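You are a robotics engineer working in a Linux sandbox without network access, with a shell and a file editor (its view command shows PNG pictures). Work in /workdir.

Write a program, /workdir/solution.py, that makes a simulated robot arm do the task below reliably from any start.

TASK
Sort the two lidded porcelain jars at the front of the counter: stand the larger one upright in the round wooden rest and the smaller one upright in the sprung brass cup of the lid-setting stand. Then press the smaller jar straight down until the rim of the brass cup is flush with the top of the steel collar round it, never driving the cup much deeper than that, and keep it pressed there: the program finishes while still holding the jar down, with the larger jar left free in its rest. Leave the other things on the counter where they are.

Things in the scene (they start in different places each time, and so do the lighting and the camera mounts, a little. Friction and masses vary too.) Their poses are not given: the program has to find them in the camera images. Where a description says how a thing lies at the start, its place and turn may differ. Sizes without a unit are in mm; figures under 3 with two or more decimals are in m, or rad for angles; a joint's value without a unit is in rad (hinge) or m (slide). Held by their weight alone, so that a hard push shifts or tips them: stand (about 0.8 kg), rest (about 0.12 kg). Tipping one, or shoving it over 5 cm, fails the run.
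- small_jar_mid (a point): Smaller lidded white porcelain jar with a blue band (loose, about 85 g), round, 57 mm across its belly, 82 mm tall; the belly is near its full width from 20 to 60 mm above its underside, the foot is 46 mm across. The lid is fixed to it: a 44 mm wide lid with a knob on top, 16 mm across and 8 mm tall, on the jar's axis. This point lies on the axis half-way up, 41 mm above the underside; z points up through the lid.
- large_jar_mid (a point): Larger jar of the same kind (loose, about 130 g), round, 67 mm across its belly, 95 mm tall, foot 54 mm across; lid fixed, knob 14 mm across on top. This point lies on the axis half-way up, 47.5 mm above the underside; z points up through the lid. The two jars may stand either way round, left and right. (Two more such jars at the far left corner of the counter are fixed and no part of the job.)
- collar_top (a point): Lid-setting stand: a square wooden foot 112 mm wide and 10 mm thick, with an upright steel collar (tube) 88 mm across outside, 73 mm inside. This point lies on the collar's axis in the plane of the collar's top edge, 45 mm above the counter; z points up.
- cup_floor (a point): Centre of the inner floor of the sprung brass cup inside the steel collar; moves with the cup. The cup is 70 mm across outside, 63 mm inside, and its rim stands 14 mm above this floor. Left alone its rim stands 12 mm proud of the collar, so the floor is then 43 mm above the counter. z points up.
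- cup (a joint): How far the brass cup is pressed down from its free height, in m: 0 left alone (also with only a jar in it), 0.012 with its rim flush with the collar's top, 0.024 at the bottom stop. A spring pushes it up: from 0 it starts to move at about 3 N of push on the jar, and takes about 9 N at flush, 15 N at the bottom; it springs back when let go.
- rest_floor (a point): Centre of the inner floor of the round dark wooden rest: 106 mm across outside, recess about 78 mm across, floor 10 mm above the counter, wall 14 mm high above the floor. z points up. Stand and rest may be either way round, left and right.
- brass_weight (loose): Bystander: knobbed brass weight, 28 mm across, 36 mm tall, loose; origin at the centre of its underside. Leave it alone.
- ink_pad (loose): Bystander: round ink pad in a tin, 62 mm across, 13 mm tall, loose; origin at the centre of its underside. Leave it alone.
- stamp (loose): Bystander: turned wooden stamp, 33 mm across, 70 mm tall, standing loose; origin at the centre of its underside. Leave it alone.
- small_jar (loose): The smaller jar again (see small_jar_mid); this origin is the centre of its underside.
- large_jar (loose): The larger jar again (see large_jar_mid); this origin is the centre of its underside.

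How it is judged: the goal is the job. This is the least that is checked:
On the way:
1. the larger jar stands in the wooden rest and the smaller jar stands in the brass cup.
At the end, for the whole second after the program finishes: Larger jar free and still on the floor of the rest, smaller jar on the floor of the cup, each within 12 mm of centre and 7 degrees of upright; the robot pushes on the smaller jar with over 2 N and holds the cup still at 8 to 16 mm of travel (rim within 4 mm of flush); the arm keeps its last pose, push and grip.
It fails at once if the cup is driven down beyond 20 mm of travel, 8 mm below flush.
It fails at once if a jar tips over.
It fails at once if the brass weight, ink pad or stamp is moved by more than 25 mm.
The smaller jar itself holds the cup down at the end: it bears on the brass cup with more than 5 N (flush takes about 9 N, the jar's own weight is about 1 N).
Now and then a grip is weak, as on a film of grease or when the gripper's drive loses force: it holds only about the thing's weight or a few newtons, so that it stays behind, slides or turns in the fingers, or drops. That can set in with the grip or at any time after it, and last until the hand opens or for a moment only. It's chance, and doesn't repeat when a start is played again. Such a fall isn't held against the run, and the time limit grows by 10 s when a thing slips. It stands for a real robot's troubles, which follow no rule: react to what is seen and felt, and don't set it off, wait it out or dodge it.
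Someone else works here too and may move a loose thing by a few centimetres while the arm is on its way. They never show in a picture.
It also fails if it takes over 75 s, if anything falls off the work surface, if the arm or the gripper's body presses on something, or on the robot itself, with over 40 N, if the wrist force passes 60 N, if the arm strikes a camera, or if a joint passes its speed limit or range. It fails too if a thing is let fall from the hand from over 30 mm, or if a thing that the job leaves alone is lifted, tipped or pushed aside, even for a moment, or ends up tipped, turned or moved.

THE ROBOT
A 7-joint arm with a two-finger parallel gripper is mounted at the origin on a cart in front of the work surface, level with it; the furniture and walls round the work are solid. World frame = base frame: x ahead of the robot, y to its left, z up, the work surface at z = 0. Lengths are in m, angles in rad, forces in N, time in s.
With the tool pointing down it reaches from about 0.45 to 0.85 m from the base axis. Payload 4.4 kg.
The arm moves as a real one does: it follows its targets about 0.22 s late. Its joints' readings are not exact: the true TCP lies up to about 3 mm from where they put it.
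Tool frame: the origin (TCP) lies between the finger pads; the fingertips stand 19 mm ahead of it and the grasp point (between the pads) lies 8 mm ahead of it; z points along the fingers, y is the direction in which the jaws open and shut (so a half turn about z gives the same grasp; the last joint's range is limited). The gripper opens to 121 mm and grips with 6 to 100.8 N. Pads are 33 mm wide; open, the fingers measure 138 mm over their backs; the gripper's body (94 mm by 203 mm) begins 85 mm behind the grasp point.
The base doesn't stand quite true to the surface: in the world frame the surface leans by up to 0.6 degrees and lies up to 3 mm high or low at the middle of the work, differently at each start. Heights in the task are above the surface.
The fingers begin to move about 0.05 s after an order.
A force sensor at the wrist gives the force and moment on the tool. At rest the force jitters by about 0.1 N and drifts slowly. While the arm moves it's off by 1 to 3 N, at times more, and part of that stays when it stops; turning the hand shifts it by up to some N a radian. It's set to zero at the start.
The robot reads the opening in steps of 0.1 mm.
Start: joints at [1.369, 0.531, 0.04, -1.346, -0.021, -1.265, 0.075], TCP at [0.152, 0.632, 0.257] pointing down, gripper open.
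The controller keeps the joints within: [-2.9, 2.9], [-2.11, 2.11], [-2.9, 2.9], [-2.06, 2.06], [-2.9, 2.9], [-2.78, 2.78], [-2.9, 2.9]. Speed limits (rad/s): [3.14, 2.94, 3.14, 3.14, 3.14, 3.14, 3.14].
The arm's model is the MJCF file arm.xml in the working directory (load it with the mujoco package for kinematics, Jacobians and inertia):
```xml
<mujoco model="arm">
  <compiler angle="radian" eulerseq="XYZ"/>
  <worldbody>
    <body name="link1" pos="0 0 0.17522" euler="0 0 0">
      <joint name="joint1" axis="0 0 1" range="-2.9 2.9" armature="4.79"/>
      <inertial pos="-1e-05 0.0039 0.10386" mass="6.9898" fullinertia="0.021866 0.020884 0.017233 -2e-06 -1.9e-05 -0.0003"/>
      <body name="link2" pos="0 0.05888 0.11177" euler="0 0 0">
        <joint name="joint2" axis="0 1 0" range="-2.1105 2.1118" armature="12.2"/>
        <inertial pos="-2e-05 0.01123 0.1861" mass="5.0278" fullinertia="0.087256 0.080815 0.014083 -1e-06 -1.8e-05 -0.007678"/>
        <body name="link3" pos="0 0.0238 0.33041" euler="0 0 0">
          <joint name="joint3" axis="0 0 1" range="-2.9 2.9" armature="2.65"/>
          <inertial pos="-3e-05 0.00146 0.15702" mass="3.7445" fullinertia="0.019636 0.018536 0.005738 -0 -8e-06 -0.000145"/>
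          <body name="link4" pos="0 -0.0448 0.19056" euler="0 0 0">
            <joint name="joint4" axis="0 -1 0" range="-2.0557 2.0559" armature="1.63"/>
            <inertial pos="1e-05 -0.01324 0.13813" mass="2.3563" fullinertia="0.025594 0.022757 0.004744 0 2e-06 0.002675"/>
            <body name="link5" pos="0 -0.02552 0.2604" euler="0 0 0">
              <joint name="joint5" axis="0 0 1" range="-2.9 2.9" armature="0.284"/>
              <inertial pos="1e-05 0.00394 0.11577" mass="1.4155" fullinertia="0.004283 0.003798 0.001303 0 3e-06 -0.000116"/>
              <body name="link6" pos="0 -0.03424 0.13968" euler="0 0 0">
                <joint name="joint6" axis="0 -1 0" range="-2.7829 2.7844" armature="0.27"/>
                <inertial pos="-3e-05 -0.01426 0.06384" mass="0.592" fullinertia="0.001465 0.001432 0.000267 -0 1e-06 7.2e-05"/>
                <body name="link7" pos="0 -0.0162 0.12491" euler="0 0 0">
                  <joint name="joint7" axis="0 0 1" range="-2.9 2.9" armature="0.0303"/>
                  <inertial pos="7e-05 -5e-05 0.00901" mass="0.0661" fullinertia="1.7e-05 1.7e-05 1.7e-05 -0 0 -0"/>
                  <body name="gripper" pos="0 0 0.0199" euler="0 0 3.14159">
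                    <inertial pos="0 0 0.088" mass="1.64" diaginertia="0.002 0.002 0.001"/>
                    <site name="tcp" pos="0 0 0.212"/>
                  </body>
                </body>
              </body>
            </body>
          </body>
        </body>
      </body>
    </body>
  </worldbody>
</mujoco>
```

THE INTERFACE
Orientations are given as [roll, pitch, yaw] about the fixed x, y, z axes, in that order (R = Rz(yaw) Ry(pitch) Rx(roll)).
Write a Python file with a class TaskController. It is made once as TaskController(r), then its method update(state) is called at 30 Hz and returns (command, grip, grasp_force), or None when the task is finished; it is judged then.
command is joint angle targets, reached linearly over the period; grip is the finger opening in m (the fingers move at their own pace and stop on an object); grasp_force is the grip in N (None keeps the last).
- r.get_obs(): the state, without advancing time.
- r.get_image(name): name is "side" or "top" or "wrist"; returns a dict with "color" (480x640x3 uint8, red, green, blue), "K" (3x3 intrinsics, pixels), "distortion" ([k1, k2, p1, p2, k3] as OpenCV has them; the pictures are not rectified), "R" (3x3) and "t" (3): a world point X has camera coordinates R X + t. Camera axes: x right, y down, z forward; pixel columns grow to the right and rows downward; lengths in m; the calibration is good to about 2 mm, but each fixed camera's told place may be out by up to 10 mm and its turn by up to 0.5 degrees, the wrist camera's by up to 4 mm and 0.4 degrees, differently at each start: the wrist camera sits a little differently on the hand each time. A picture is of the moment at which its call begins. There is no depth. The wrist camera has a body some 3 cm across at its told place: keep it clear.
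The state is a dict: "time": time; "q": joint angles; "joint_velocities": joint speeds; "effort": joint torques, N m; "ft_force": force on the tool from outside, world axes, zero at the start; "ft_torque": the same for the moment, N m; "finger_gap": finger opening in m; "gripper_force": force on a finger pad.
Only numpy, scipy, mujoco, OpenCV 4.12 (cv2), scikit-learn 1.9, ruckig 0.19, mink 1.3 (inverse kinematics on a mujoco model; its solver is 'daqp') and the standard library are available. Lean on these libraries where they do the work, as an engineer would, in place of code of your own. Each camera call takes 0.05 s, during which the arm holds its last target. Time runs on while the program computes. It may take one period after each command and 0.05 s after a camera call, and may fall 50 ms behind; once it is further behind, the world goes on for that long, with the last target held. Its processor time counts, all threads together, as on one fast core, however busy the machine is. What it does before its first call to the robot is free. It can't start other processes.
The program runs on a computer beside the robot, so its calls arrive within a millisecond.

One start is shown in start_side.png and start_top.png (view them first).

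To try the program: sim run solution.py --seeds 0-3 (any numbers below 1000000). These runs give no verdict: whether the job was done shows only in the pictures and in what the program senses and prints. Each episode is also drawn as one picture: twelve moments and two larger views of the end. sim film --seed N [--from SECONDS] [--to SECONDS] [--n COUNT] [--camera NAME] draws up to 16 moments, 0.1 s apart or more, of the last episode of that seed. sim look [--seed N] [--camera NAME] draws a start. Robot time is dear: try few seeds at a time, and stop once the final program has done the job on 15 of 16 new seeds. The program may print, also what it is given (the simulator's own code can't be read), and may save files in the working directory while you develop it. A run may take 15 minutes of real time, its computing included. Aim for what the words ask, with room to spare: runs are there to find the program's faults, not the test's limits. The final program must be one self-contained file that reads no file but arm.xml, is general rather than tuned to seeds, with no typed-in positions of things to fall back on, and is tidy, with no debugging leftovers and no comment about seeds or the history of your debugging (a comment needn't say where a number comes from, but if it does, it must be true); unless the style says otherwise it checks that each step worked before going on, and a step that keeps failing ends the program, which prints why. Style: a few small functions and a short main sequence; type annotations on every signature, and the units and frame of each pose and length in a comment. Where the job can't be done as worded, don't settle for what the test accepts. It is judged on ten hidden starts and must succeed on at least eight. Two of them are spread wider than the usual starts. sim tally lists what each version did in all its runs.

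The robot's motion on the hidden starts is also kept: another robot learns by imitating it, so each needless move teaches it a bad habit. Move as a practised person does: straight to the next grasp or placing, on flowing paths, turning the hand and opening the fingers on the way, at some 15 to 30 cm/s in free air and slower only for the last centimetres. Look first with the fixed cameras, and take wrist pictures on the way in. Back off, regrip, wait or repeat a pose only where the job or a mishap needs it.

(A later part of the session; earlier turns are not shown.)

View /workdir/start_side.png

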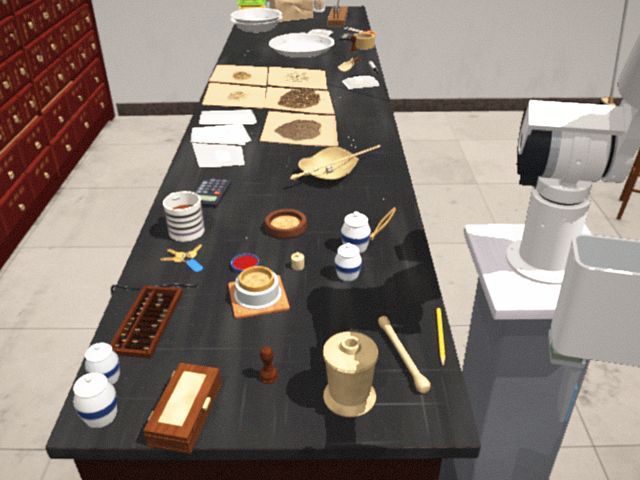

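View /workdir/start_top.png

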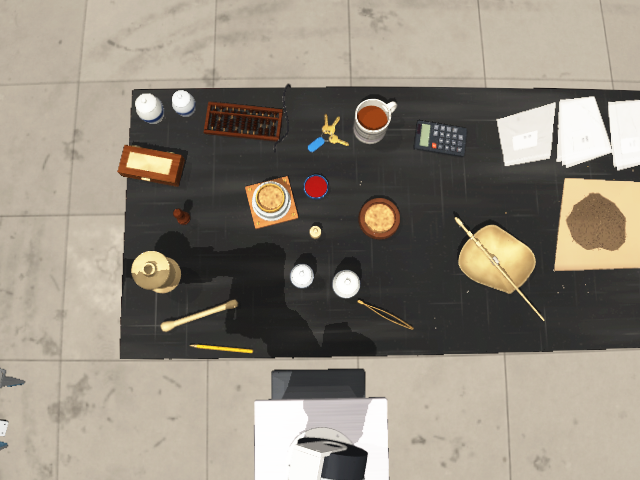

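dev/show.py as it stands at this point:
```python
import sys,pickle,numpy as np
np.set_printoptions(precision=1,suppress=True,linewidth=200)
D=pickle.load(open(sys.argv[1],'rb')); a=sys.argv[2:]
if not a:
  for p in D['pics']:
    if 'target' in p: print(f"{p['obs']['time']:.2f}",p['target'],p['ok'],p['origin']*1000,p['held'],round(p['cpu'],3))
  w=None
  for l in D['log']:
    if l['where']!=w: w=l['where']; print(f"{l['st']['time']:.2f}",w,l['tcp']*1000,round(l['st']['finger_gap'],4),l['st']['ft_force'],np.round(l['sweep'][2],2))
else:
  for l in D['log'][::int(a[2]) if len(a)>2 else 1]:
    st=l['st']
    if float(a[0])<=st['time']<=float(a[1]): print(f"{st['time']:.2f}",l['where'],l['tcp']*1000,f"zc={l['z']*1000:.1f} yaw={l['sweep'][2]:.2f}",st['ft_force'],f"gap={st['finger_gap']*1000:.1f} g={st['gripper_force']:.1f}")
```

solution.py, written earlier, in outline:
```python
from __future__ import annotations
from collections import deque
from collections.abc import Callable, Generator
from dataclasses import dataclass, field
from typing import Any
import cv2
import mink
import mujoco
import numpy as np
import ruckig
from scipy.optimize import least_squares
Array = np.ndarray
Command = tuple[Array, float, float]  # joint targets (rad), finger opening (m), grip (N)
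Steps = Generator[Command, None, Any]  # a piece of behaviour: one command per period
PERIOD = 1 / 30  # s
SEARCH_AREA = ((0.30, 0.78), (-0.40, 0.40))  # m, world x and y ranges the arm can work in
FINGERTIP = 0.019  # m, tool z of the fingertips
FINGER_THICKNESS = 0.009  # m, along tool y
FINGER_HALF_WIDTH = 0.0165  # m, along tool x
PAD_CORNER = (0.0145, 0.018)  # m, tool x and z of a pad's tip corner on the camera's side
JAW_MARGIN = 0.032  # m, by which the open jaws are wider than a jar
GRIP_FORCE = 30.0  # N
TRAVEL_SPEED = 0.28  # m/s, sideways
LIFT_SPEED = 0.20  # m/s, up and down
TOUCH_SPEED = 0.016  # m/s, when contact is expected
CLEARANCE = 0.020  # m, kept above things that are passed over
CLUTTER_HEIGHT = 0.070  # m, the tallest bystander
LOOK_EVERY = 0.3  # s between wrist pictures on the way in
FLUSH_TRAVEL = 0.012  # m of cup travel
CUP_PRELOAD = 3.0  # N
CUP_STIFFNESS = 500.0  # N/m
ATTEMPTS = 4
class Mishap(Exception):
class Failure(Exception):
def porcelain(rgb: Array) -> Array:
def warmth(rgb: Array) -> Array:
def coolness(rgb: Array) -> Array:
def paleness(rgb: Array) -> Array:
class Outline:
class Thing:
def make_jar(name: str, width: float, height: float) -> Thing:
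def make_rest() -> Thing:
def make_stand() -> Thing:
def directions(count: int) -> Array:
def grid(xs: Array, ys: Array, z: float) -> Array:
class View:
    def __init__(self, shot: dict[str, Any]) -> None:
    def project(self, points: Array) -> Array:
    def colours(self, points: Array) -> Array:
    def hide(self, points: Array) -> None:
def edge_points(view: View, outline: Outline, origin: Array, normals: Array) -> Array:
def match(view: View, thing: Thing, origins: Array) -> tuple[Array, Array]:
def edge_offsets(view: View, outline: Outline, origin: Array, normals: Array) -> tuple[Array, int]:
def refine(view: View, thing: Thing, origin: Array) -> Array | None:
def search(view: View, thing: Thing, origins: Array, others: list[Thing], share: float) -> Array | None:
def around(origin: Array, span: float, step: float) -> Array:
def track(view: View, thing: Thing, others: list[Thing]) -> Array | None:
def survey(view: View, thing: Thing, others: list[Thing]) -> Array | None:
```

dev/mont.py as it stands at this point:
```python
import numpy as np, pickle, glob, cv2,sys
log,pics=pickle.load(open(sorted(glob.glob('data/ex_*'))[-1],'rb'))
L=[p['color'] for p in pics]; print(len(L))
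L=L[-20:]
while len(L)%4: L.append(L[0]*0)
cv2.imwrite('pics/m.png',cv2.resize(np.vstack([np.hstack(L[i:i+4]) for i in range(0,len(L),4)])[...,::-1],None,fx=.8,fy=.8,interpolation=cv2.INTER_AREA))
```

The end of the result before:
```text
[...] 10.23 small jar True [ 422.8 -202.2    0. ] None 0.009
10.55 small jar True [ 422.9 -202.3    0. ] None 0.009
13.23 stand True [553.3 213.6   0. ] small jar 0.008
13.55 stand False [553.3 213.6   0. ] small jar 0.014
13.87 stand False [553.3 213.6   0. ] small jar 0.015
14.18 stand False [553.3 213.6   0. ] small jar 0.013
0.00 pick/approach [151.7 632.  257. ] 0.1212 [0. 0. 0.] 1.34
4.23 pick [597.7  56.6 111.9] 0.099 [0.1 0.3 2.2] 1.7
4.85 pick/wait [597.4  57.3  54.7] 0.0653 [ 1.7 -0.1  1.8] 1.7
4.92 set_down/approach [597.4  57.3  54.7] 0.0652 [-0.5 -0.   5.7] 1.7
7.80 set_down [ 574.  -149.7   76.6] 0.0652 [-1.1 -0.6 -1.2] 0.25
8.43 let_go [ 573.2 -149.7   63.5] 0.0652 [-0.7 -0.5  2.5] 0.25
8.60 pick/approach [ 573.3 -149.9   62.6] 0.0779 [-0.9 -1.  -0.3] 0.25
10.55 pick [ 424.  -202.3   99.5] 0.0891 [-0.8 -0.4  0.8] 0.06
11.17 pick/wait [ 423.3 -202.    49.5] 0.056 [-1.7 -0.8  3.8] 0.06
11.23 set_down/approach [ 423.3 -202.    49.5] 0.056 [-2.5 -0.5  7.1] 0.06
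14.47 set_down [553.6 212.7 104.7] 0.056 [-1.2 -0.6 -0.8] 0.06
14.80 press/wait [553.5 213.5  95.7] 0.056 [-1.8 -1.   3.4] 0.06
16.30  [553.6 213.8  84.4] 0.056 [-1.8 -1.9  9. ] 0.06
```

```bash
cd /workdir; cat > dev/ov.py <<'E'
import sys; sys.path.insert(0,'.')
import pickle
from solution import *
import solution as S
class Rb:
    def get_obs(s): return s.p['obs']
    def get_image(s,n): return s.p
def replay(f):
    D=pickle.load(open(f,'rb')); rb=Rb(); rb.p=D['pics'][0]; c=TaskController(rb); rb.p=[p for p in D['pics'] if p['name']=='wrist'][0]; c.camera=WristCamera(rb,c.arm)
    N={t.name:t for t in c.things}
    for p in D['pics']:
        if 'target' not in p: continue
        rb.p=p; v=c.camera.look()
        for k,o in p['things'].items(): N[k].origin=o
        c.held=N.get(p['held'])
        if c.held: hide_held(v,c.arm,c.held)
        yield c,p,v,N[p['target']]
if __name__=='__main__':
  L=[]
  for f in sys.argv[3:]:
    for c,p,v,th in replay(f):
        if not float(sys.argv[1])<=p['obs']['time']<=float(sys.argv[2]): continue
        im=np.where(np.isnan(v.rgb),p['color']*[.5,.9,.5],v.rgb).astype('u1')[:360].copy()
        n=directions(72)
        for o in th.outlines:
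            e=th.origin+edge_points(v,o,th.origin,n); off,_=edge_offsets(v,o,th.origin,n)
            for q in v.project(e): cv2.circle(im,tuple(map(int,q.round())),1,(255,0,255),-1)
            for q in v.project((e+off[:,None]*n)[np.isfinite(off)]): cv2.circle(im,tuple(map(int,q.round())),1,(0,255,0),-1)
        sc,sh=match(v,th,th.origin[None])
        cv2.putText(im,f"{p['obs']['time']:.1f} {th.name} {p['ok']} {sc[0]:.2f} {sh[0]:.2f}",(5,20),0,.7,(255,255,0),2); L.append(im)
  while len(L)%3: L.append(L[0]*0)
  cv2.imwrite('pics/m.png',np.vstack([np.hstack(L[i:i+3]) for i in range(0,len(L),3)])[...,::-1])
E
python dev/ov.py 5.5 20 data/run_3507069455.pkl; python dev/show.py data/run_3495219616.pkl 4.9 5.9;python dev/show.py data/run_3495219616.pkl 7.8 8.8; python dev/show.py data/run_3495219616.pkl 13.6 16
```

View /workdir/pics/m.png

View /workdir/pics/film_15_2.png

```text
4.90 pick [ 479.4 -119.5   87. ] zc=53.6 yaw=-0.10 [-0.6 -0.8 -0.5] gap=99.0 g=0.0
4.93 pick [ 479.4 -119.4   81.7] zc=53.2 yaw=-0.10 [ 0.1 -1.  -0.7] gap=99.0 g=0.0
4.97 pick [ 479.4 -119.4   76.5] zc=53.2 yaw=-0.10 [-0.  -1.  -0.9] gap=99.0 g=0.0
5.00 pick [ 479.2 -119.3   71.5] zc=53.2 yaw=-0.10 [ 0.3 -1.4 -1.4] gap=99.0 g=0.0
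5.03 pick [ 478.9 -119.3   67.1] zc=53.2 yaw=-0.10 [ 0.4 -1.1 -2. ] gap=99.0 g=0.0
5.07 pick [ 478.6 -119.4   63.4] zc=53.2 yaw=-0.10 [ 0.7 -1.6 -1.3] gap=99.0 g=0.0
5.10 pick [ 478.4 -119.5   60.6] zc=53.2 yaw=-0.10 [-0.1 -1.6 -1.4] gap=99.0 g=0.0
5.13 pick [ 478.3 -119.6   58.5] zc=53.2 yaw=-0.10 [ 0.3 -1.3 -1.4] gap=99.0 g=0.0
5.17 pick [ 478.3 -119.7   57. ] zc=53.2 yaw=-0.10 [ 0.1 -1.1 -1.4] gap=98.4 g=0.0
5.20 pick [ 478.5 -119.8   56.1] zc=53.2 yaw=-0.10 [-0.1 -1.2 -1. ] gap=95.4 g=0.0
5.23 pick [ 478.6 -120.    55.5] zc=53.2 yaw=-0.10 [ 0.  -1.3 -0.7] gap=91.1 g=0.0
5.27 pick [ 478.8 -120.1   55.1] zc=53.2 yaw=-0.10 [ 0.2 -1.2 -0.7] gap=86.3 g=0.0
5.30 pick [ 479.  -120.2   54.9] zc=53.2 yaw=-0.10 [ 0.1 -1.1 -0.5] gap=81.2 g=0.0
5.33 pick [ 479.1 -120.3   54.7] zc=53.2 yaw=-0.10 [ 0.3 -1.1 -0.3] gap=75.8 g=0.0
5.37 pick [ 479.1 -120.3   54.6] zc=53.2 yaw=-0.10 [ 0.2 -1.1 -0.1] gap=70.4 g=0.0
5.40 pick/wait [ 479.2 -120.3   54.5] zc=53.2 yaw=-0.10 [-0.4 -1.1  3.5] gap=65.6 g=31.2
5.43 pick/wait [ 479.2 -120.4   54.5] zc=53.2 yaw=-0.10 [-0.4  0.1  7.3] gap=65.4 g=30.0
5.47 set_down/approach [ 479.2 -120.4   54.5] zc=53.3 yaw=-0.10 [-0.4  0.1  7. ] gap=65.4 g=30.0
5.50 set_down/approach [ 479.2 -120.4   54.4] zc=53.7 yaw=-0.10 [-0.6 -0.   7.2] gap=65.4 g=30.0
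5.53 set_down/approach [ 479.2 -120.5   54.5] zc=54.9 yaw=-0.10 [-0.4  0.2  7.8] gap=65.4 g=30.0
5.57 set_down/approach [ 479.2 -120.4   54.4] zc=57.2 yaw=-0.10 [-0.5  0.1  7.5] gap=65.4 g=30.0
5.60 set_down/approach [ 479.2 -120.5   54.5] zc=60.8 yaw=-0.10 [-0.4 -0.1  7.2] gap=65.4 g=30.0
5.63 set_down/approach [ 479.2 -120.5   54.5] zc=65.6 yaw=-0.10 [-0.2 -0.1  6.9] gap=65.4 g=30.0
5.67 set_down/approach [ 479.2 -120.5   54.5] zc=71.5 yaw=-0.10 [ 0.4 -1.  -2. ] gap=65.4 g=30.0
5.70 set_down/approach [ 479.  -120.8   55. ] zc=77.9 yaw=-0.10 [ 1.1 -1.  -2. ] gap=65.4 g=30.0
5.73 set_down/approach [ 478.4 -121.    56. ] zc=84.6 yaw=-0.10 [ 0.3 -1.3 -2.3] gap=65.4 g=30.0
5.77 set_down/approach [ 477.6 -121.2   57.8] zc=91.3 yaw=-0.10 [-0.4 -1.3 -3. ] gap=65.4 g=30.0
5.80 set_down/approach [ 477.1 -121.2   60.6] zc=97.9 yaw=-0.10 [-0.4 -1.4 -3.4] gap=65.4 g=30.0
5.83 set_down/approach [ 477.  -121.2   64.3] zc=104.6 yaw=-0.10 [-0.3 -1.4 -3.2] gap=65.4 g=30.0
5.87 set_down/approach [ 477.2 -121.1   68.9] zc=111.3 yaw=-0.10 [-0.1 -0.7 -2.8] gap=65.4 g=30.0
5.90 set_down/approach [ 477.6 -121.    74.1] zc=117.9 yaw=-0.10 [-0.7 -0.9 -2.4] gap=65.4 g=30.0
7.87 set_down/approach [621.  172.7  89.1] zc=74.5 yaw=-0.10 [ 0.  -1.5 -2.1] gap=65.4 g=30.0
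7.90 set_down/approach [621.1 172.9  87.4] zc=73.0 yaw=-0.10 [-0.4 -1.4 -1.6] gap=65.4 g=30.0
7.93 set_down/approach [621.2 173.1  86. ] zc=72.1 yaw=-0.10 [-0.2 -1.2 -1.1] gap=65.4 g=30.0
7.97 set_down/approach [621.6 173.4  84.5] zc=71.8 yaw=-0.10 [ 0.1 -1.2 -1. ] gap=65.4 g=30.0
8.00 set_down/approach [621.8 173.7  82.9] zc=71.5 yaw=-0.10 [-0.1 -1.2 -1.2] gap=65.4 g=30.0
8.03 set_down/approach [622.  174.   81.1] zc=71.1 yaw=-0.10 [ 0.2 -1.4 -1.3] gap=65.4 g=30.0
8.07 set_down/approach [622.  174.2  79.4] zc=70.2 yaw=-0.10 [ 0.3 -1.2 -1.7] gap=65.4 g=30.0
8.10 set_down/approach [621.9 174.3  77.7] zc=69.3 yaw=-0.10 [ 0.2 -1.2 -1.9] gap=65.4 g=30.0
8.18 set_down [621.7 174.6  74.4] zc=68.0 yaw=-0.10 [ 0.1 -1.7 -1.9] gap=65.4 g=30.0
8.22 set_down [621.7 174.7  73.4] zc=67.4 yaw=-0.10 [-0.2 -1.2 -2. ] gap=65.4 g=30.0
8.25 set_down [621.7 174.8  72.6] zc=66.9 yaw=-0.10 [-0.  -1.  -1.7] gap=65.4 g=30.0
8.28 set_down [621.7 174.9  71.8] zc=66.5 yaw=-0.10 [ 0.1 -1.  -1.4] gap=65.4 g=30.0
8.32 set_down [621.8 175.   71.1] zc=65.9 yaw=-0.10 [ 0.  -1.5 -1.4] gap=65.4 g=30.0
8.35 set_down [621.8 175.1  70.4] zc=65.4 yaw=-0.10 [ 0.3 -1.2 -1.4] gap=65.4 g=30.0
8.38 set_down [621.9 175.2  69.7] zc=64.9 yaw=-0.10 [-0.  -1.4 -1.2] gap=65.4 g=30.0
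8.42 set_down [621.9 175.2  69. ] zc=64.3 yaw=-0.10 [ 0.  -1.4 -1.7] gap=65.4 g=30.0
8.45 set_down [621.9 175.3  68.3] zc=63.8 yaw=-0.10 [-0.  -1.2 -1.6] gap=65.4 g=30.0
8.48 set_down [621.8 175.3  67.6] zc=63.3 yaw=-0.10 [ 0.1 -1.1 -1.5] gap=65.4 g=30.0
8.52 let_go [621.9 175.3  67.1] zc=67.1 yaw=-0.10 [-2.  -0.9 12.6] gap=65.4 g=30.0
8.55 let_go [621.9 175.3  67. ] zc=67.1 yaw=-0.10 [-2.9 -0.9 22.4] gap=65.4 g=30.0
8.58 let_go [622.  175.3  67. ] zc=67.1 yaw=-0.10 [ 0.2 -1.7  6.1] gap=66.1 g=2.3
8.62 let_go [622.1 175.5  66.6] zc=67.1 yaw=-0.10 [-0.1 -0.7 -0.3] gap=69.0 g=0.0
8.65 let_go [622.1 175.5  66.4] zc=67.1 yaw=-0.10 [ 0.1 -1.1 -1. ] gap=73.2 g=0.0
8.68 pick/approach [622.  175.6  66.3] zc=67.2 yaw=-0.10 [ 0.1 -0.8 -0.5] gap=78.1 g=0.0
8.72 pick/approach [622.  175.6  66.3] zc=67.6 yaw=-0.10 [ 0.  -0.9 -0.1] gap=83.3 g=0.0
8.75 pick/approach [622.  175.6  66.3] zc=68.8 yaw=-0.10 [ 0.1 -1.1 -0.4] gap=87.5 g=0.0
8.78 pick/approach [622.  175.6  66.3] zc=71.1 yaw=-0.10 [ 0.  -1.  -0.1] gap=88.2 g=0.0
13.60 set_down/approach [ 588.4 -236.6  120.5] zc=100.2 yaw=-0.10 [ 0.5 -1.9 -1.8] gap=55.5 g=30.0
13.63 set_down/approach [ 588.8 -237.   116.4] zc=101.2 yaw=-0.10 [ 0.5 -1.5 -1.6] gap=55.5 g=30.0
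13.67 set_down/approach [ 588.8 -237.2  112.5] zc=102.3 yaw=-0.10 [ 0.2 -1.6 -2. ] gap=55.5 g=30.0
13.75 set_down/approach [ 588.3 -237.4  105.6] zc=103.4 yaw=-0.10 [-0.5 -1.6 -1.8] gap=55.5 g=30.0
13.78 set_down [ 588.3 -237.5  104.2] zc=102.6 yaw=-0.10 [-0.2 -1.5 -1.7] gap=55.5 g=30.0
13.82 set_down [ 588.3 -237.6  103.3] zc=101.4 yaw=-0.10 [ 0.2 -1.4 -1.8] gap=55.5 g=30.0
13.85 set_down [ 588.5 -237.8  103. ] zc=100.1 yaw=-0.10 [ 0.  -1.5 -1.7] gap=55.5 g=30.0
13.88 set_down [ 588.7 -237.9  103. ] zc=99.1 yaw=-0.10 [ 0.1 -1.1 -1. ] gap=55.5 g=30.0
13.92 set_down [ 588.9 -238.1  103. ] zc=98.4 yaw=-0.10 [ 0.2 -1.1 -1.2] gap=55.5 g=30.0
13.95 set_down [ 589.1 -238.2  102.9] zc=97.8 yaw=-0.10 [ 0.1 -1.  -0.8] gap=55.5 g=30.0
13.98 set_down [ 589.3 -238.3  102.6] zc=97.1 yaw=-0.10 [-0.1 -1.  -0.8] gap=55.5 g=30.0
14.02 set_down [ 589.3 -238.4  102.1] zc=96.5 yaw=-0.10 [ 0.1 -1.  -0.8] gap=55.5 g=30.0
14.05 set_down [ 589.3 -238.5  101.5] zc=96.0 yaw=-0.10 [-0.3 -1.  -0.7] gap=55.5 g=30.0
14.08 set_down [ 589.2 -238.6  100.7] zc=95.5 yaw=-0.10 [-0.3 -0.9 -1.1] gap=55.5 g=30.0
14.12 set_down [ 589.1 -238.7   99.9] zc=95.0 yaw=-0.10 [-0.2 -0.9 -1.2] gap=55.5 g=30.0
14.15 set_down [ 589.  -238.7   99.1] zc=94.4 yaw=-0.10 [-0.3 -1.2 -1.1] gap=55.5 g=30.0
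14.18 set_down [ 588.9 -238.8   98.4] zc=93.9 yaw=-0.10 [-0.1 -1.1 -1.1] gap=55.5 g=30.0
14.22 set_down [ 588.9 -238.9   97.7] zc=93.4 yaw=-0.10 [ 0.  -1.  -1.2] gap=55.5 g=30.0
14.25 set_down [ 588.8 -238.9   97. ] zc=92.8 yaw=-0.10 [-0.  -1.1 -1.4] gap=55.5 g=30.0
14.28 set_down [ 588.8 -239.    96.3] zc=92.3 yaw=-0.10 [ 0.2 -1.2 -1.4] gap=55.5 g=30.0
14.32 set_down [ 588.7 -239.    95.7] zc=91.8 yaw=-0.10 [ 0.1 -1.3 -1.1] gap=55.5 g=30.0
14.35 set_down [ 588.7 -239.    95.1] zc=91.2 yaw=-0.10 [ 0.3 -1.3 -1.4] gap=55.5 g=30.0
14.38 set_down [ 588.7 -239.1   94.6] zc=90.7 yaw=-0.10 [ 0.2 -1.2 -1.1] gap=55.5 g=30.0
14.42 set_down [ 588.7 -239.2   94.1] zc=90.2 yaw=-0.10 [ 0.1 -1.4 -1. ] gap=55.5 g=30.0
14.45 set_down [ 588.7 -239.2   93.5] zc=89.6 yaw=-0.10 [ 0.  -1.1 -0.8] gap=55.5 g=30.0
14.48 press/wait [ 588.7 -239.3   93.1] zc=89.1 yaw=-0.10 [-0.2 -0.6  2.5] gap=55.5 g=30.0
14.52 press/wait [ 588.7 -239.4   92.7] zc=88.6 yaw=-0.10 [-0.4 -0.7  3.1] gap=55.5 g=30.0
14.55 press/wait [ 588.8 -239.5   92.4] zc=88.0 yaw=-0.10 [-0.4 -0.8  3.1] gap=55.5 g=30.0
14.58 press/wait [ 588.8 -239.5   91.9] zc=87.5 yaw=-0.10 [-0.4 -0.8  3.5] gap=55.5 g=30.0
14.62 press/wait [ 588.9 -239.5   91.4] zc=87.0 yaw=-0.10 [-0.3 -0.8  3.6] gap=55.5 g=30.0
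14.65 press/wait [ 588.9 -239.5   90.9] zc=86.4 yaw=-0.10 [-0.4 -1.   3.8] gap=55.5 g=30.0
14.68 press/wait [ 588.9 -239.5   90.3] zc=85.9 yaw=-0.10 [-0.4 -0.6  4.1] gap=55.5 g=30.0
14.72 press/wait [ 588.9 -239.5   89.8] zc=85.4 yaw=-0.10 [-0.5 -0.5  4.5] gap=55.5 g=30.0
14.75 press/wait [ 588.9 -239.5   89.2] zc=84.8 yaw=-0.10 [-0.2 -0.3  4.6] gap=55.5 g=30.0
14.78 press/wait [ 588.9 -239.5   88.6] zc=84.3 yaw=-0.10 [-0.2 -0.9  4.9] gap=55.5 g=30.0
14.82 press/wait [ 588.9 -239.5   88.1] zc=83.8 yaw=-0.10 [-0.2 -0.8  5.3] gap=55.5 g=30.0
14.85 press/wait [ 588.9 -239.5   87.5] zc=83.2 yaw=-0.10 [-0.2 -0.9  5.7] gap=55.5 g=30.0
14.88 press/wait [ 588.9 -239.5   87. ] zc=82.7 yaw=-0.10 [-0.4 -0.6  5.9] gap=55.5 g=30.0
14.92 press/wait [ 588.9 -239.5   86.5] zc=82.2 yaw=-0.10 [-0.3 -0.9  5.8] gap=55.5 g=30.0
14.95 press/wait [ 588.9 -239.5   86. ] zc=81.6 yaw=-0.10 [-0.2 -0.5  6.3] gap=55.5 g=30.0
14.98 press/wait [ 588.9 -239.5   85.5] zc=81.2 yaw=-0.10 [-0.3 -0.6  6.6] gap=55.5 g=30.0
15.02 press/wait [ 588.9 -239.5   85. ] zc=81.1 yaw=-0.10 [-0.6 -0.9  6.6] gap=55.5 g=30.0
15.05 press/wait [ 588.9 -239.5   84.5] zc=81.1 yaw=-0.10 [-0.6 -0.9  6.9] gap=55.5 g=30.0
15.08 press/wait [ 588.9 -239.5   84. ] zc=81.1 yaw=-0.10 [-0.5 -0.6  7.2] gap=55.5 g=30.0
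15.12 press/wait [ 588.9 -239.5   83.5] zc=81.1 yaw=-0.10 [ 0.  -0.5  7.5] gap=55.5 g=30.0
15.15 press/wait [ 589.  -239.5   83.1] zc=81.1 yaw=-0.10 [ 0.  -0.2  7.8] gap=55.5 g=30.0
15.18 press/wait [ 589.  -239.5   82.8] zc=81.1 yaw=-0.10 [-0.  -0.2  7.9] gap=55.5 g=30.0
15.22 press/wait [ 589.  -239.5   82.5] zc=81.1 yaw=-0.10 [-0.2 -0.4  7.9] gap=55.5 g=30.0
15.25 press/wait [ 589.  -239.5   82.3] zc=81.1 yaw=-0.10 [-0.3 -0.2  8.1] gap=55.5 g=30.0
15.28 press/wait [ 589.  -239.5   82.2] zc=81.1 yaw=-0.10 [-0.3 -0.3  8. ] gap=55.5 g=30.0
15.32 press/wait [ 589.  -239.5   82.1] zc=81.1 yaw=-0.10 [-0.4 -0.1  8. ] gap=55.5 g=30.0
15.35 press/wait [ 589.  -239.5   82. ] zc=81.1 yaw=-0.10 [-0.3 -0.2  8.1] gap=55.5 g=30.0
15.38 press/wait [ 589.  -239.5   82. ] zc=81.1 yaw=-0.10 [-0.2 -0.3  8.3] gap=55.5 g=30.0
15.42 press/wait [ 589.  -239.5   82. ] zc=81.1 yaw=-0.10 [-0.2 -0.2  8.2] gap=55.5 g=30.0
15.45 press/wait [ 589.  -239.5   81.9] zc=81.1 yaw=-0.10 [-0.5 -0.3  8.2] gap=55.5 g=30.0
15.48 press/wait [ 589.  -239.5   81.9] zc=81.1 yaw=-0.10 [-0.4 -0.2  8.1] gap=55.5 g=30.0
15.52 press/wait [ 589.  -239.5   81.9] zc=81.1 yaw=-0.10 [-0.3 -0.3  8.3] gap=55.5 g=30.0
15.55 press/wait [ 589.  -239.5   81.9] zc=81.1 yaw=-0.10 [-0.3 -0.3  8. ] gap=55.5 g=30.0
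15.58 press/wait [ 589.  -239.5   81.9] zc=81.1 yaw=-0.10 [-0.4 -0.1  8.2] gap=55.5 g=30.0
15.62 press/wait [ 589.  -239.5   81.9] zc=81.1 yaw=-0.10 [-0.3 -0.3  8.3] gap=55.5 g=30.0
15.65 press/wait [ 589.  -239.5   81.9] zc=81.1 yaw=-0.10 [-0.2 -0.2  8.2] gap=55.5 g=30.0
15.68 press/wait [ 589.  -239.5   81.9] zc=81.1 yaw=-0.10 [-0.4 -0.3  8.2] gap=55.5 g=30.0
15.72 press/wait [ 589.  -239.5   81.9] zc=81.1 yaw=-0.10 [-0.3 -0.4  8.1] gap=55.5 g=30.0
15.75 press/wait [ 589.  -239.5   81.9] zc=81.1 yaw=-0.10 [-0.2 -0.3  8.2] gap=55.5 g=30.0
15.78 press/wait [ 589.  -239.5   81.9] zc=81.1 yaw=-0.10 [-0.2 -0.2  8.3] gap=55.5 g=30.0
15.82 press/wait [ 589.  -239.5   81.8] zc=81.1 yaw=-0.10 [-0.4 -0.2  8.1] gap=55.5 g=30.0
15.85 press/wait [ 589.  -239.5   81.9] zc=81.1 yaw=-0.10 [-0.4 -0.2  8.3] gap=55.5 g=30.0
15.88 press/wait [ 589.  -239.5   81.9] zc=81.1 yaw=-0.10 [-0.3 -0.3  8.2] gap=55.5 g=30.0
15.92 press/wait [ 589.  -239.5   81.9] zc=81.1 yaw=-0.10 [-0.3 -0.3  8.2] gap=55.5 g=30.0
15.95 press/wait [ 589.  -239.5   81.9] zc=81.1 yaw=-0.10 [-0.3 -0.2  8.3] gap=55.5 g=30.0
15.98  [ 589.  -239.5   81.8] zc=81.1 yaw=-0.10 [-0.3 -0.4  8.3] gap=55.5 g=30.0
```

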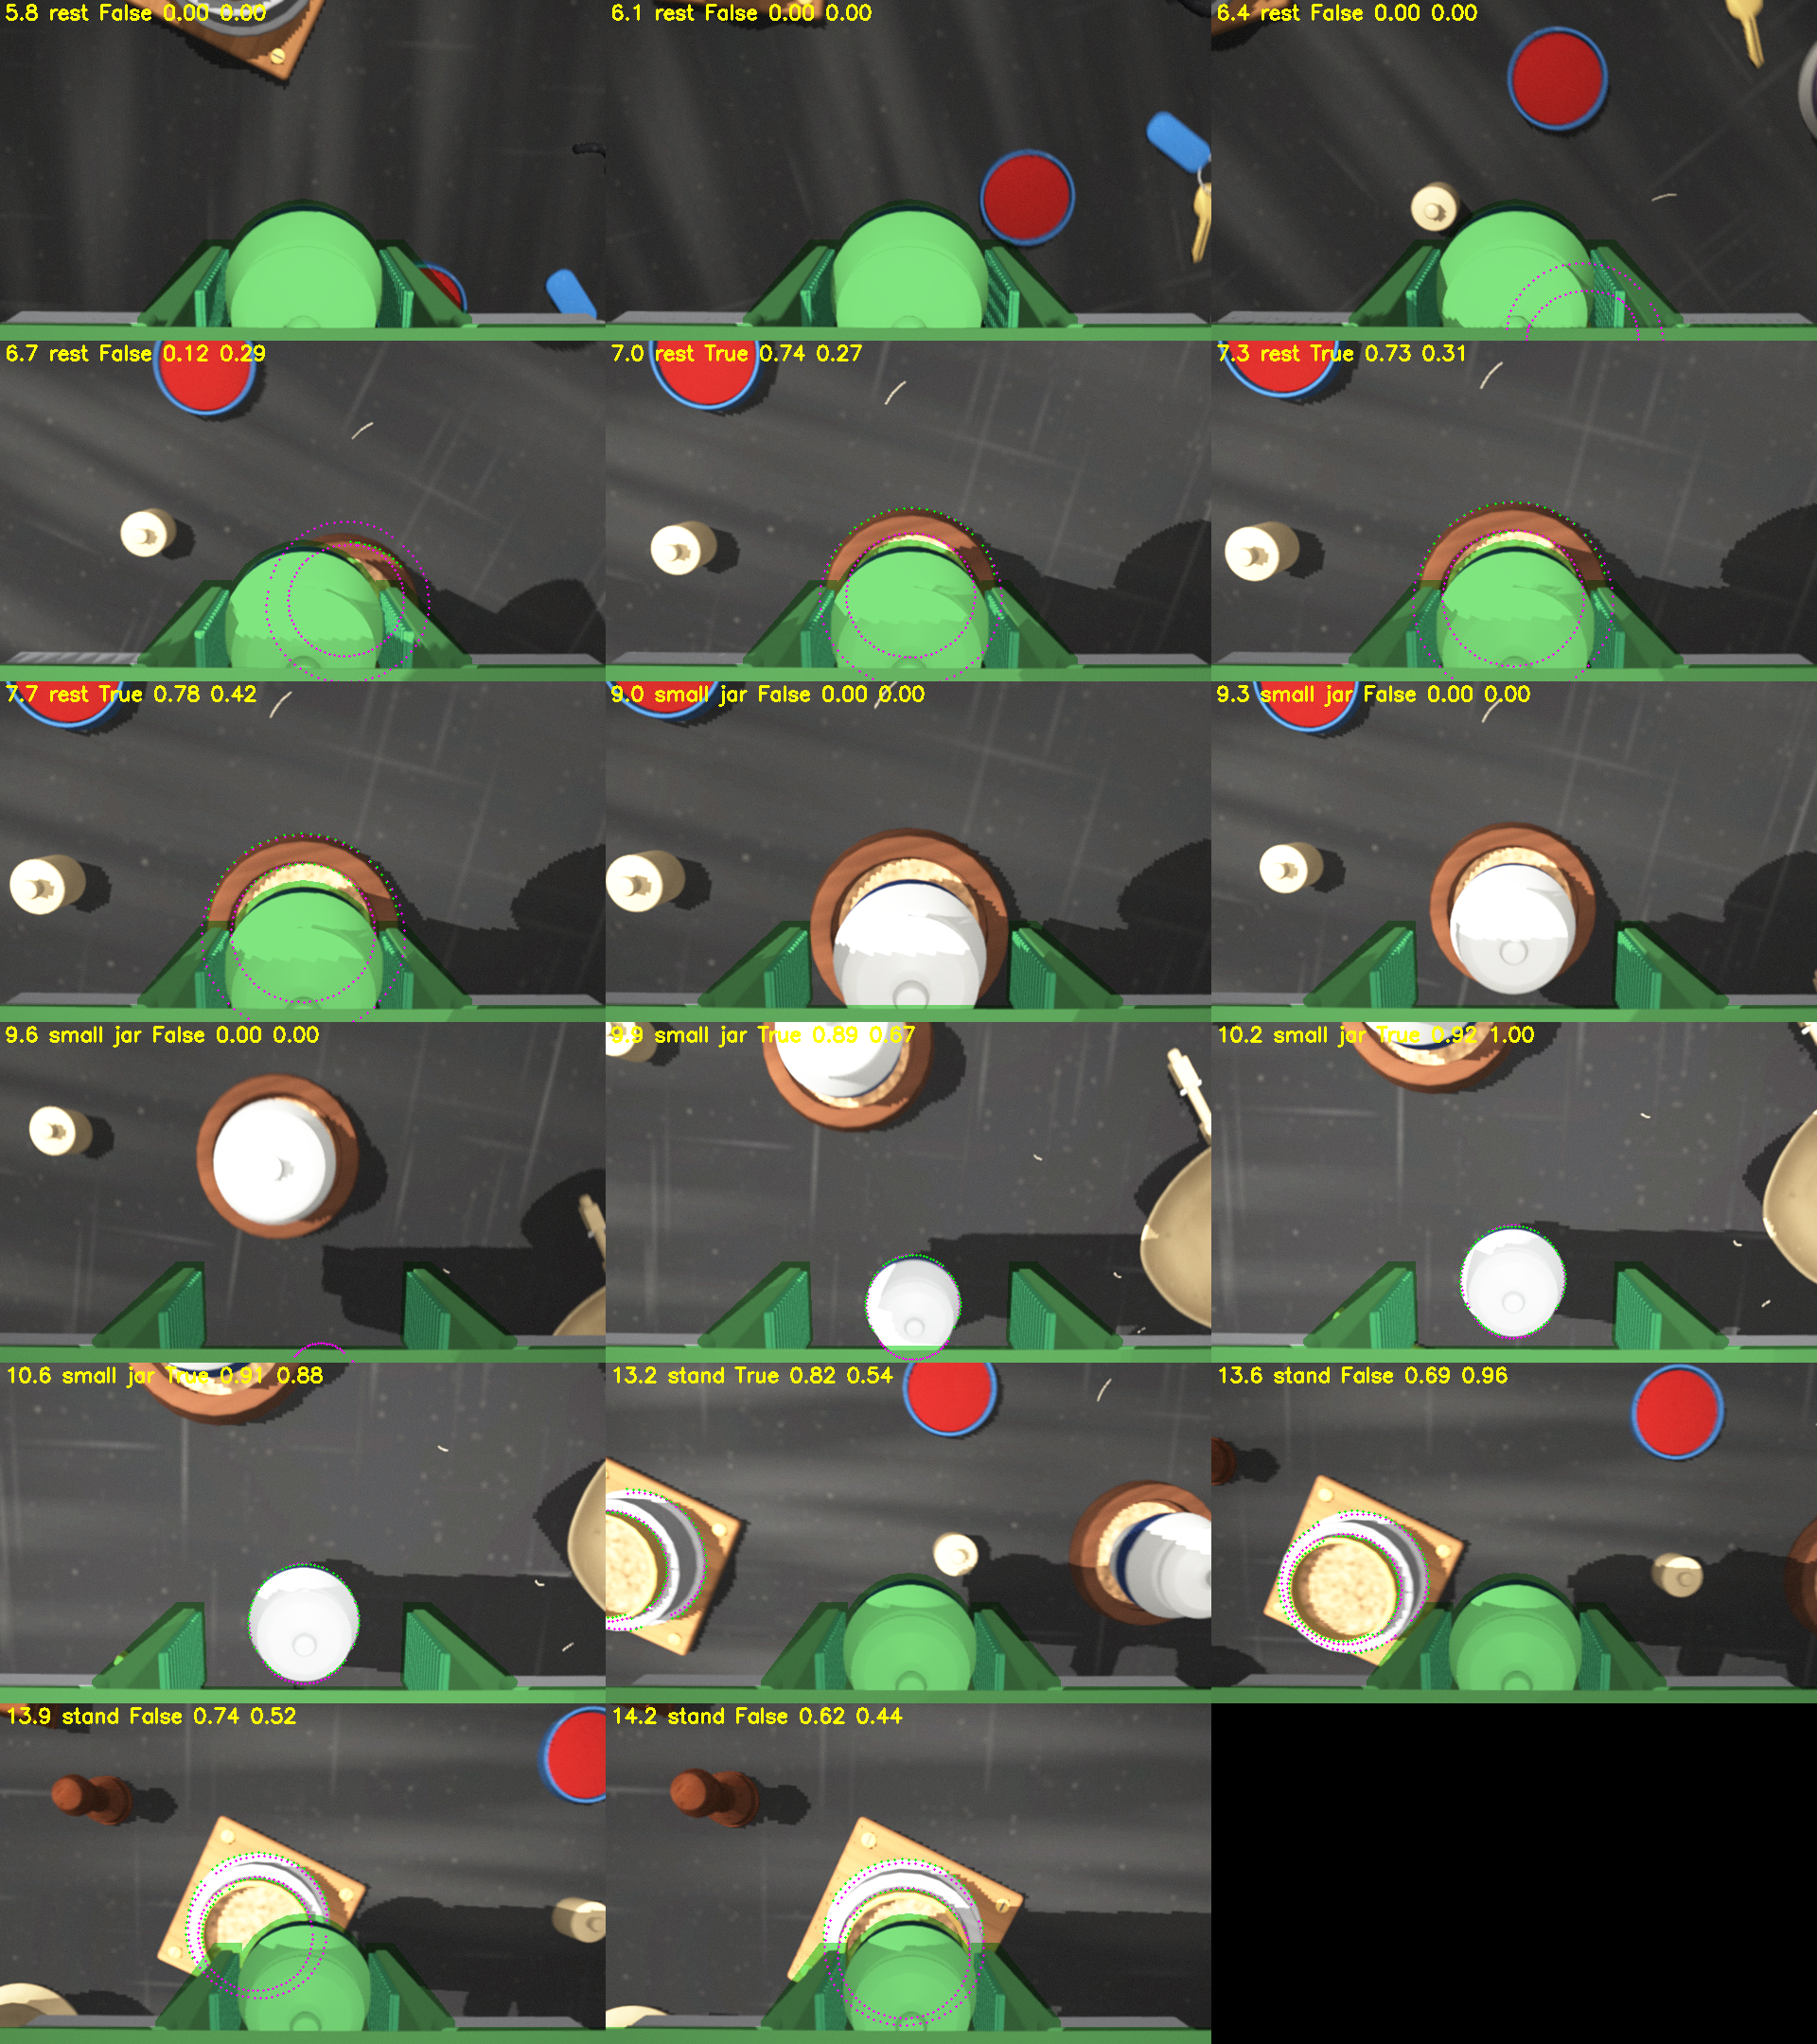

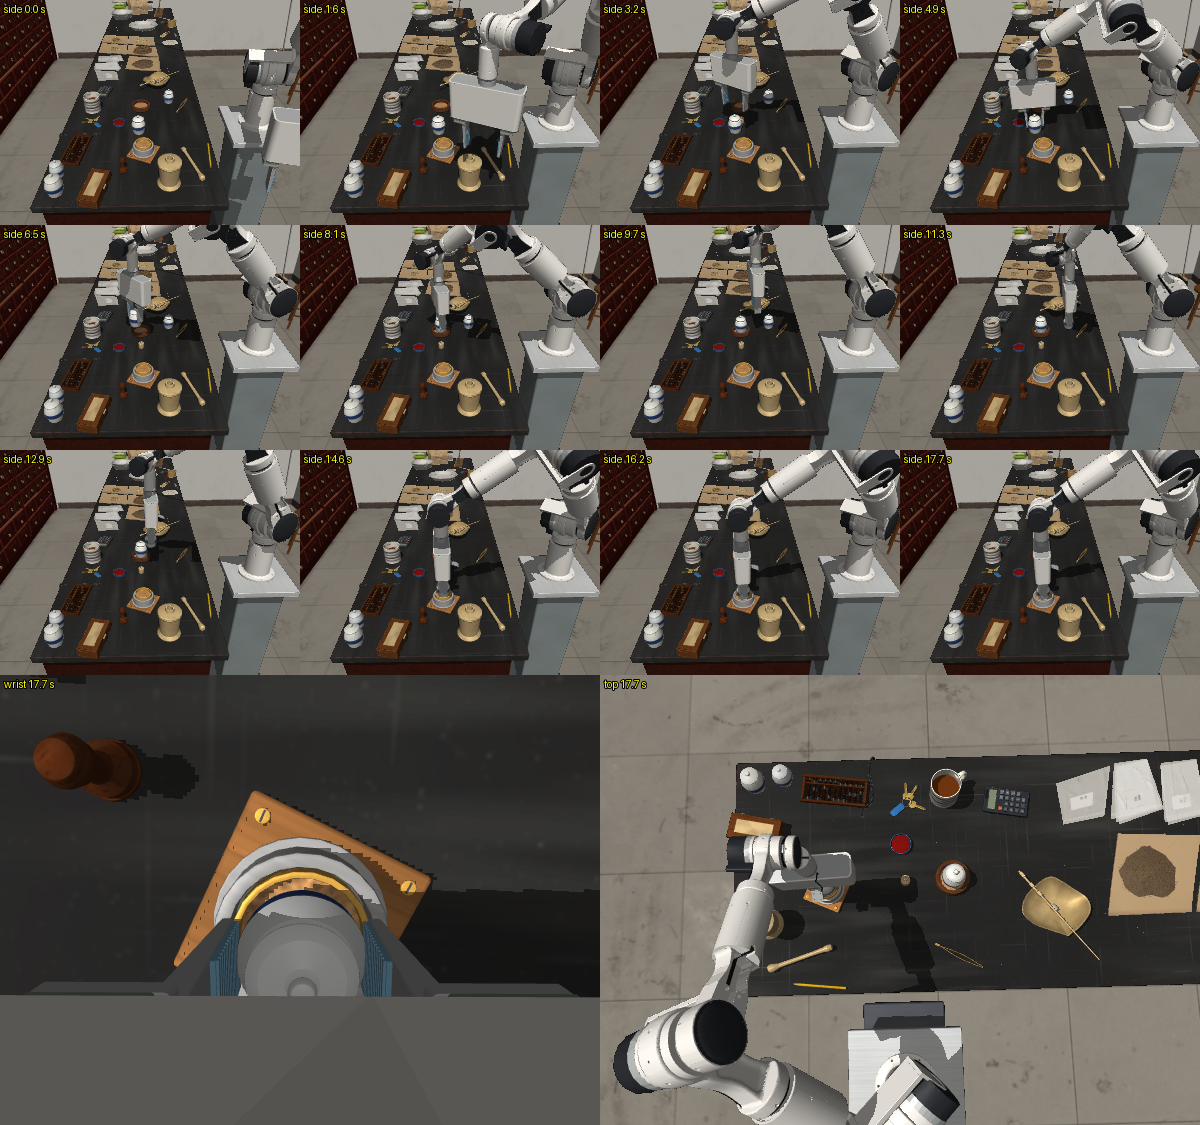

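```bash
cd /workdir; cat > dev/fit.py <<'E'
import sys,glob; sys.path.insert(0,'dev')
from ov import *
np.set_printoptions(precision=2,suppress=True,linewidth=200)
from collections import defaultdict
n=directions(72); acc=defaultdict(list)
for f in sorted(glob.glob('data/run_*'))[-int(sys.argv[1]):]:
    items=[(v,c.held.name if c.held else None) for c,p,v,th in replay(f)]
    c,p,v,th=list(replay(f))[-1]
    for th in c.things:
        o=[q for q in pickle.load(open(f,'rb'))['pics'] if q.get('target')==th.name and q['ok']][-1]
        for (v,h),q in zip(items,[q for q in pickle.load(open(f,'rb'))['pics'] if 'target' in q]):
            if 'jar' in th.name and (q['target']!=th.name or np.linalg.norm(q['origin']-o['origin'])>.004): continue
            if th.name=='rest' and q['obs']['time']>o['obs']['time']: continue
            org=o['origin'].copy()
            for k,ol in enumerate(th.outlines):
                off,cnt=edge_offsets(v,ol,org,n); e=edge_points(v,ol,org,n)
                for z,d in zip(e[:,2],off):
                    if np.isfinite(d): acc[th.name,k,round(z*1000)].append(d*1000)
for k in sorted(acc): print(k,len(acc[k]),np.percentile(acc[k],[10,25,50,75,90]))
E
python dev/fit.py 2; python - <<'E'
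import pickle,cv2,numpy as np
D=pickle.load(open('/workdir/data/run_3507069455.pkl','rb'))
P=[p for p in D['pics'] if p.get('target')=='stand']
cv2.imwrite('/workdir/pics/z.png',cv2.resize(np.hstack([P[0]['color'][90:340,0:200],P[1]['color'][90:340,40:280]])[...,::-1],None,fx=4,fy=4,interpolation=cv2.INTER_CUBIC))
E
```

View /workdir/pics/z.png

```text
('large jar', 0, 0) 11 [-0.89 -0.75 -0.57 -0.52 -0.47]
('large jar', 0, 19) 86 [-1.43 -0.98 -0.52 -0.1  -0.  ]
('large jar', 0, 36) 161 [-0.72 -0.48 -0.29 -0.1   0.04]
('large jar', 0, 48) 163 [-0.22 -0.01  0.1   0.38  0.55]
('large jar', 0, 61) 30 [-0.59 -0.37 -0.24  0.04  0.37]
('large jar', 0, 82) 116 [-1.27 -0.8  -0.58 -0.16  0.07]
('rest', 0, 0) 217 [-3.9  -2.54 -0.6   0.73  1.06]
('rest', 0, 22) 193 [-2.28 -1.86 -1.25 -0.67  0.14]
('rest', 1, 10) 265 [-2.08 -1.19 -0.49  0.33  1.61]
('rest', 1, 24) 84 [-2.85 -2.57 -2.23 -2.01 -1.68]
('small jar', 0, 0) 12 [-1.22 -1.13 -0.95 -0.88 -0.8 ]
('small jar', 0, 16) 85 [-1.37 -0.72 -0.36 -0.16 -0.07]
('small jar', 0, 31) 90 [-0.3  -0.22 -0.11 -0.03  0.06]
('small jar', 0, 41) 106 [0.07 0.11 0.18 0.36 0.62]
('small jar', 0, 52) 22 [-0.1   0.1   0.46  0.79  1.53]
('small jar', 0, 71) 80 [-0.74 -0.62 -0.36 -0.16  0.16]
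('stand', 0, 45) 483 [-2.46 -1.6  -0.8   0.04  0.97]
('stand', 0, 57) 418 [-2.82 -1.92 -0.7   1.17  2.17]
('stand', 1, 11) 622 [0.37 0.92 1.91 3.17 3.75]
('stand', 1, 45) 313 [-1.2  -0.15  1.03  1.84  2.99]
```

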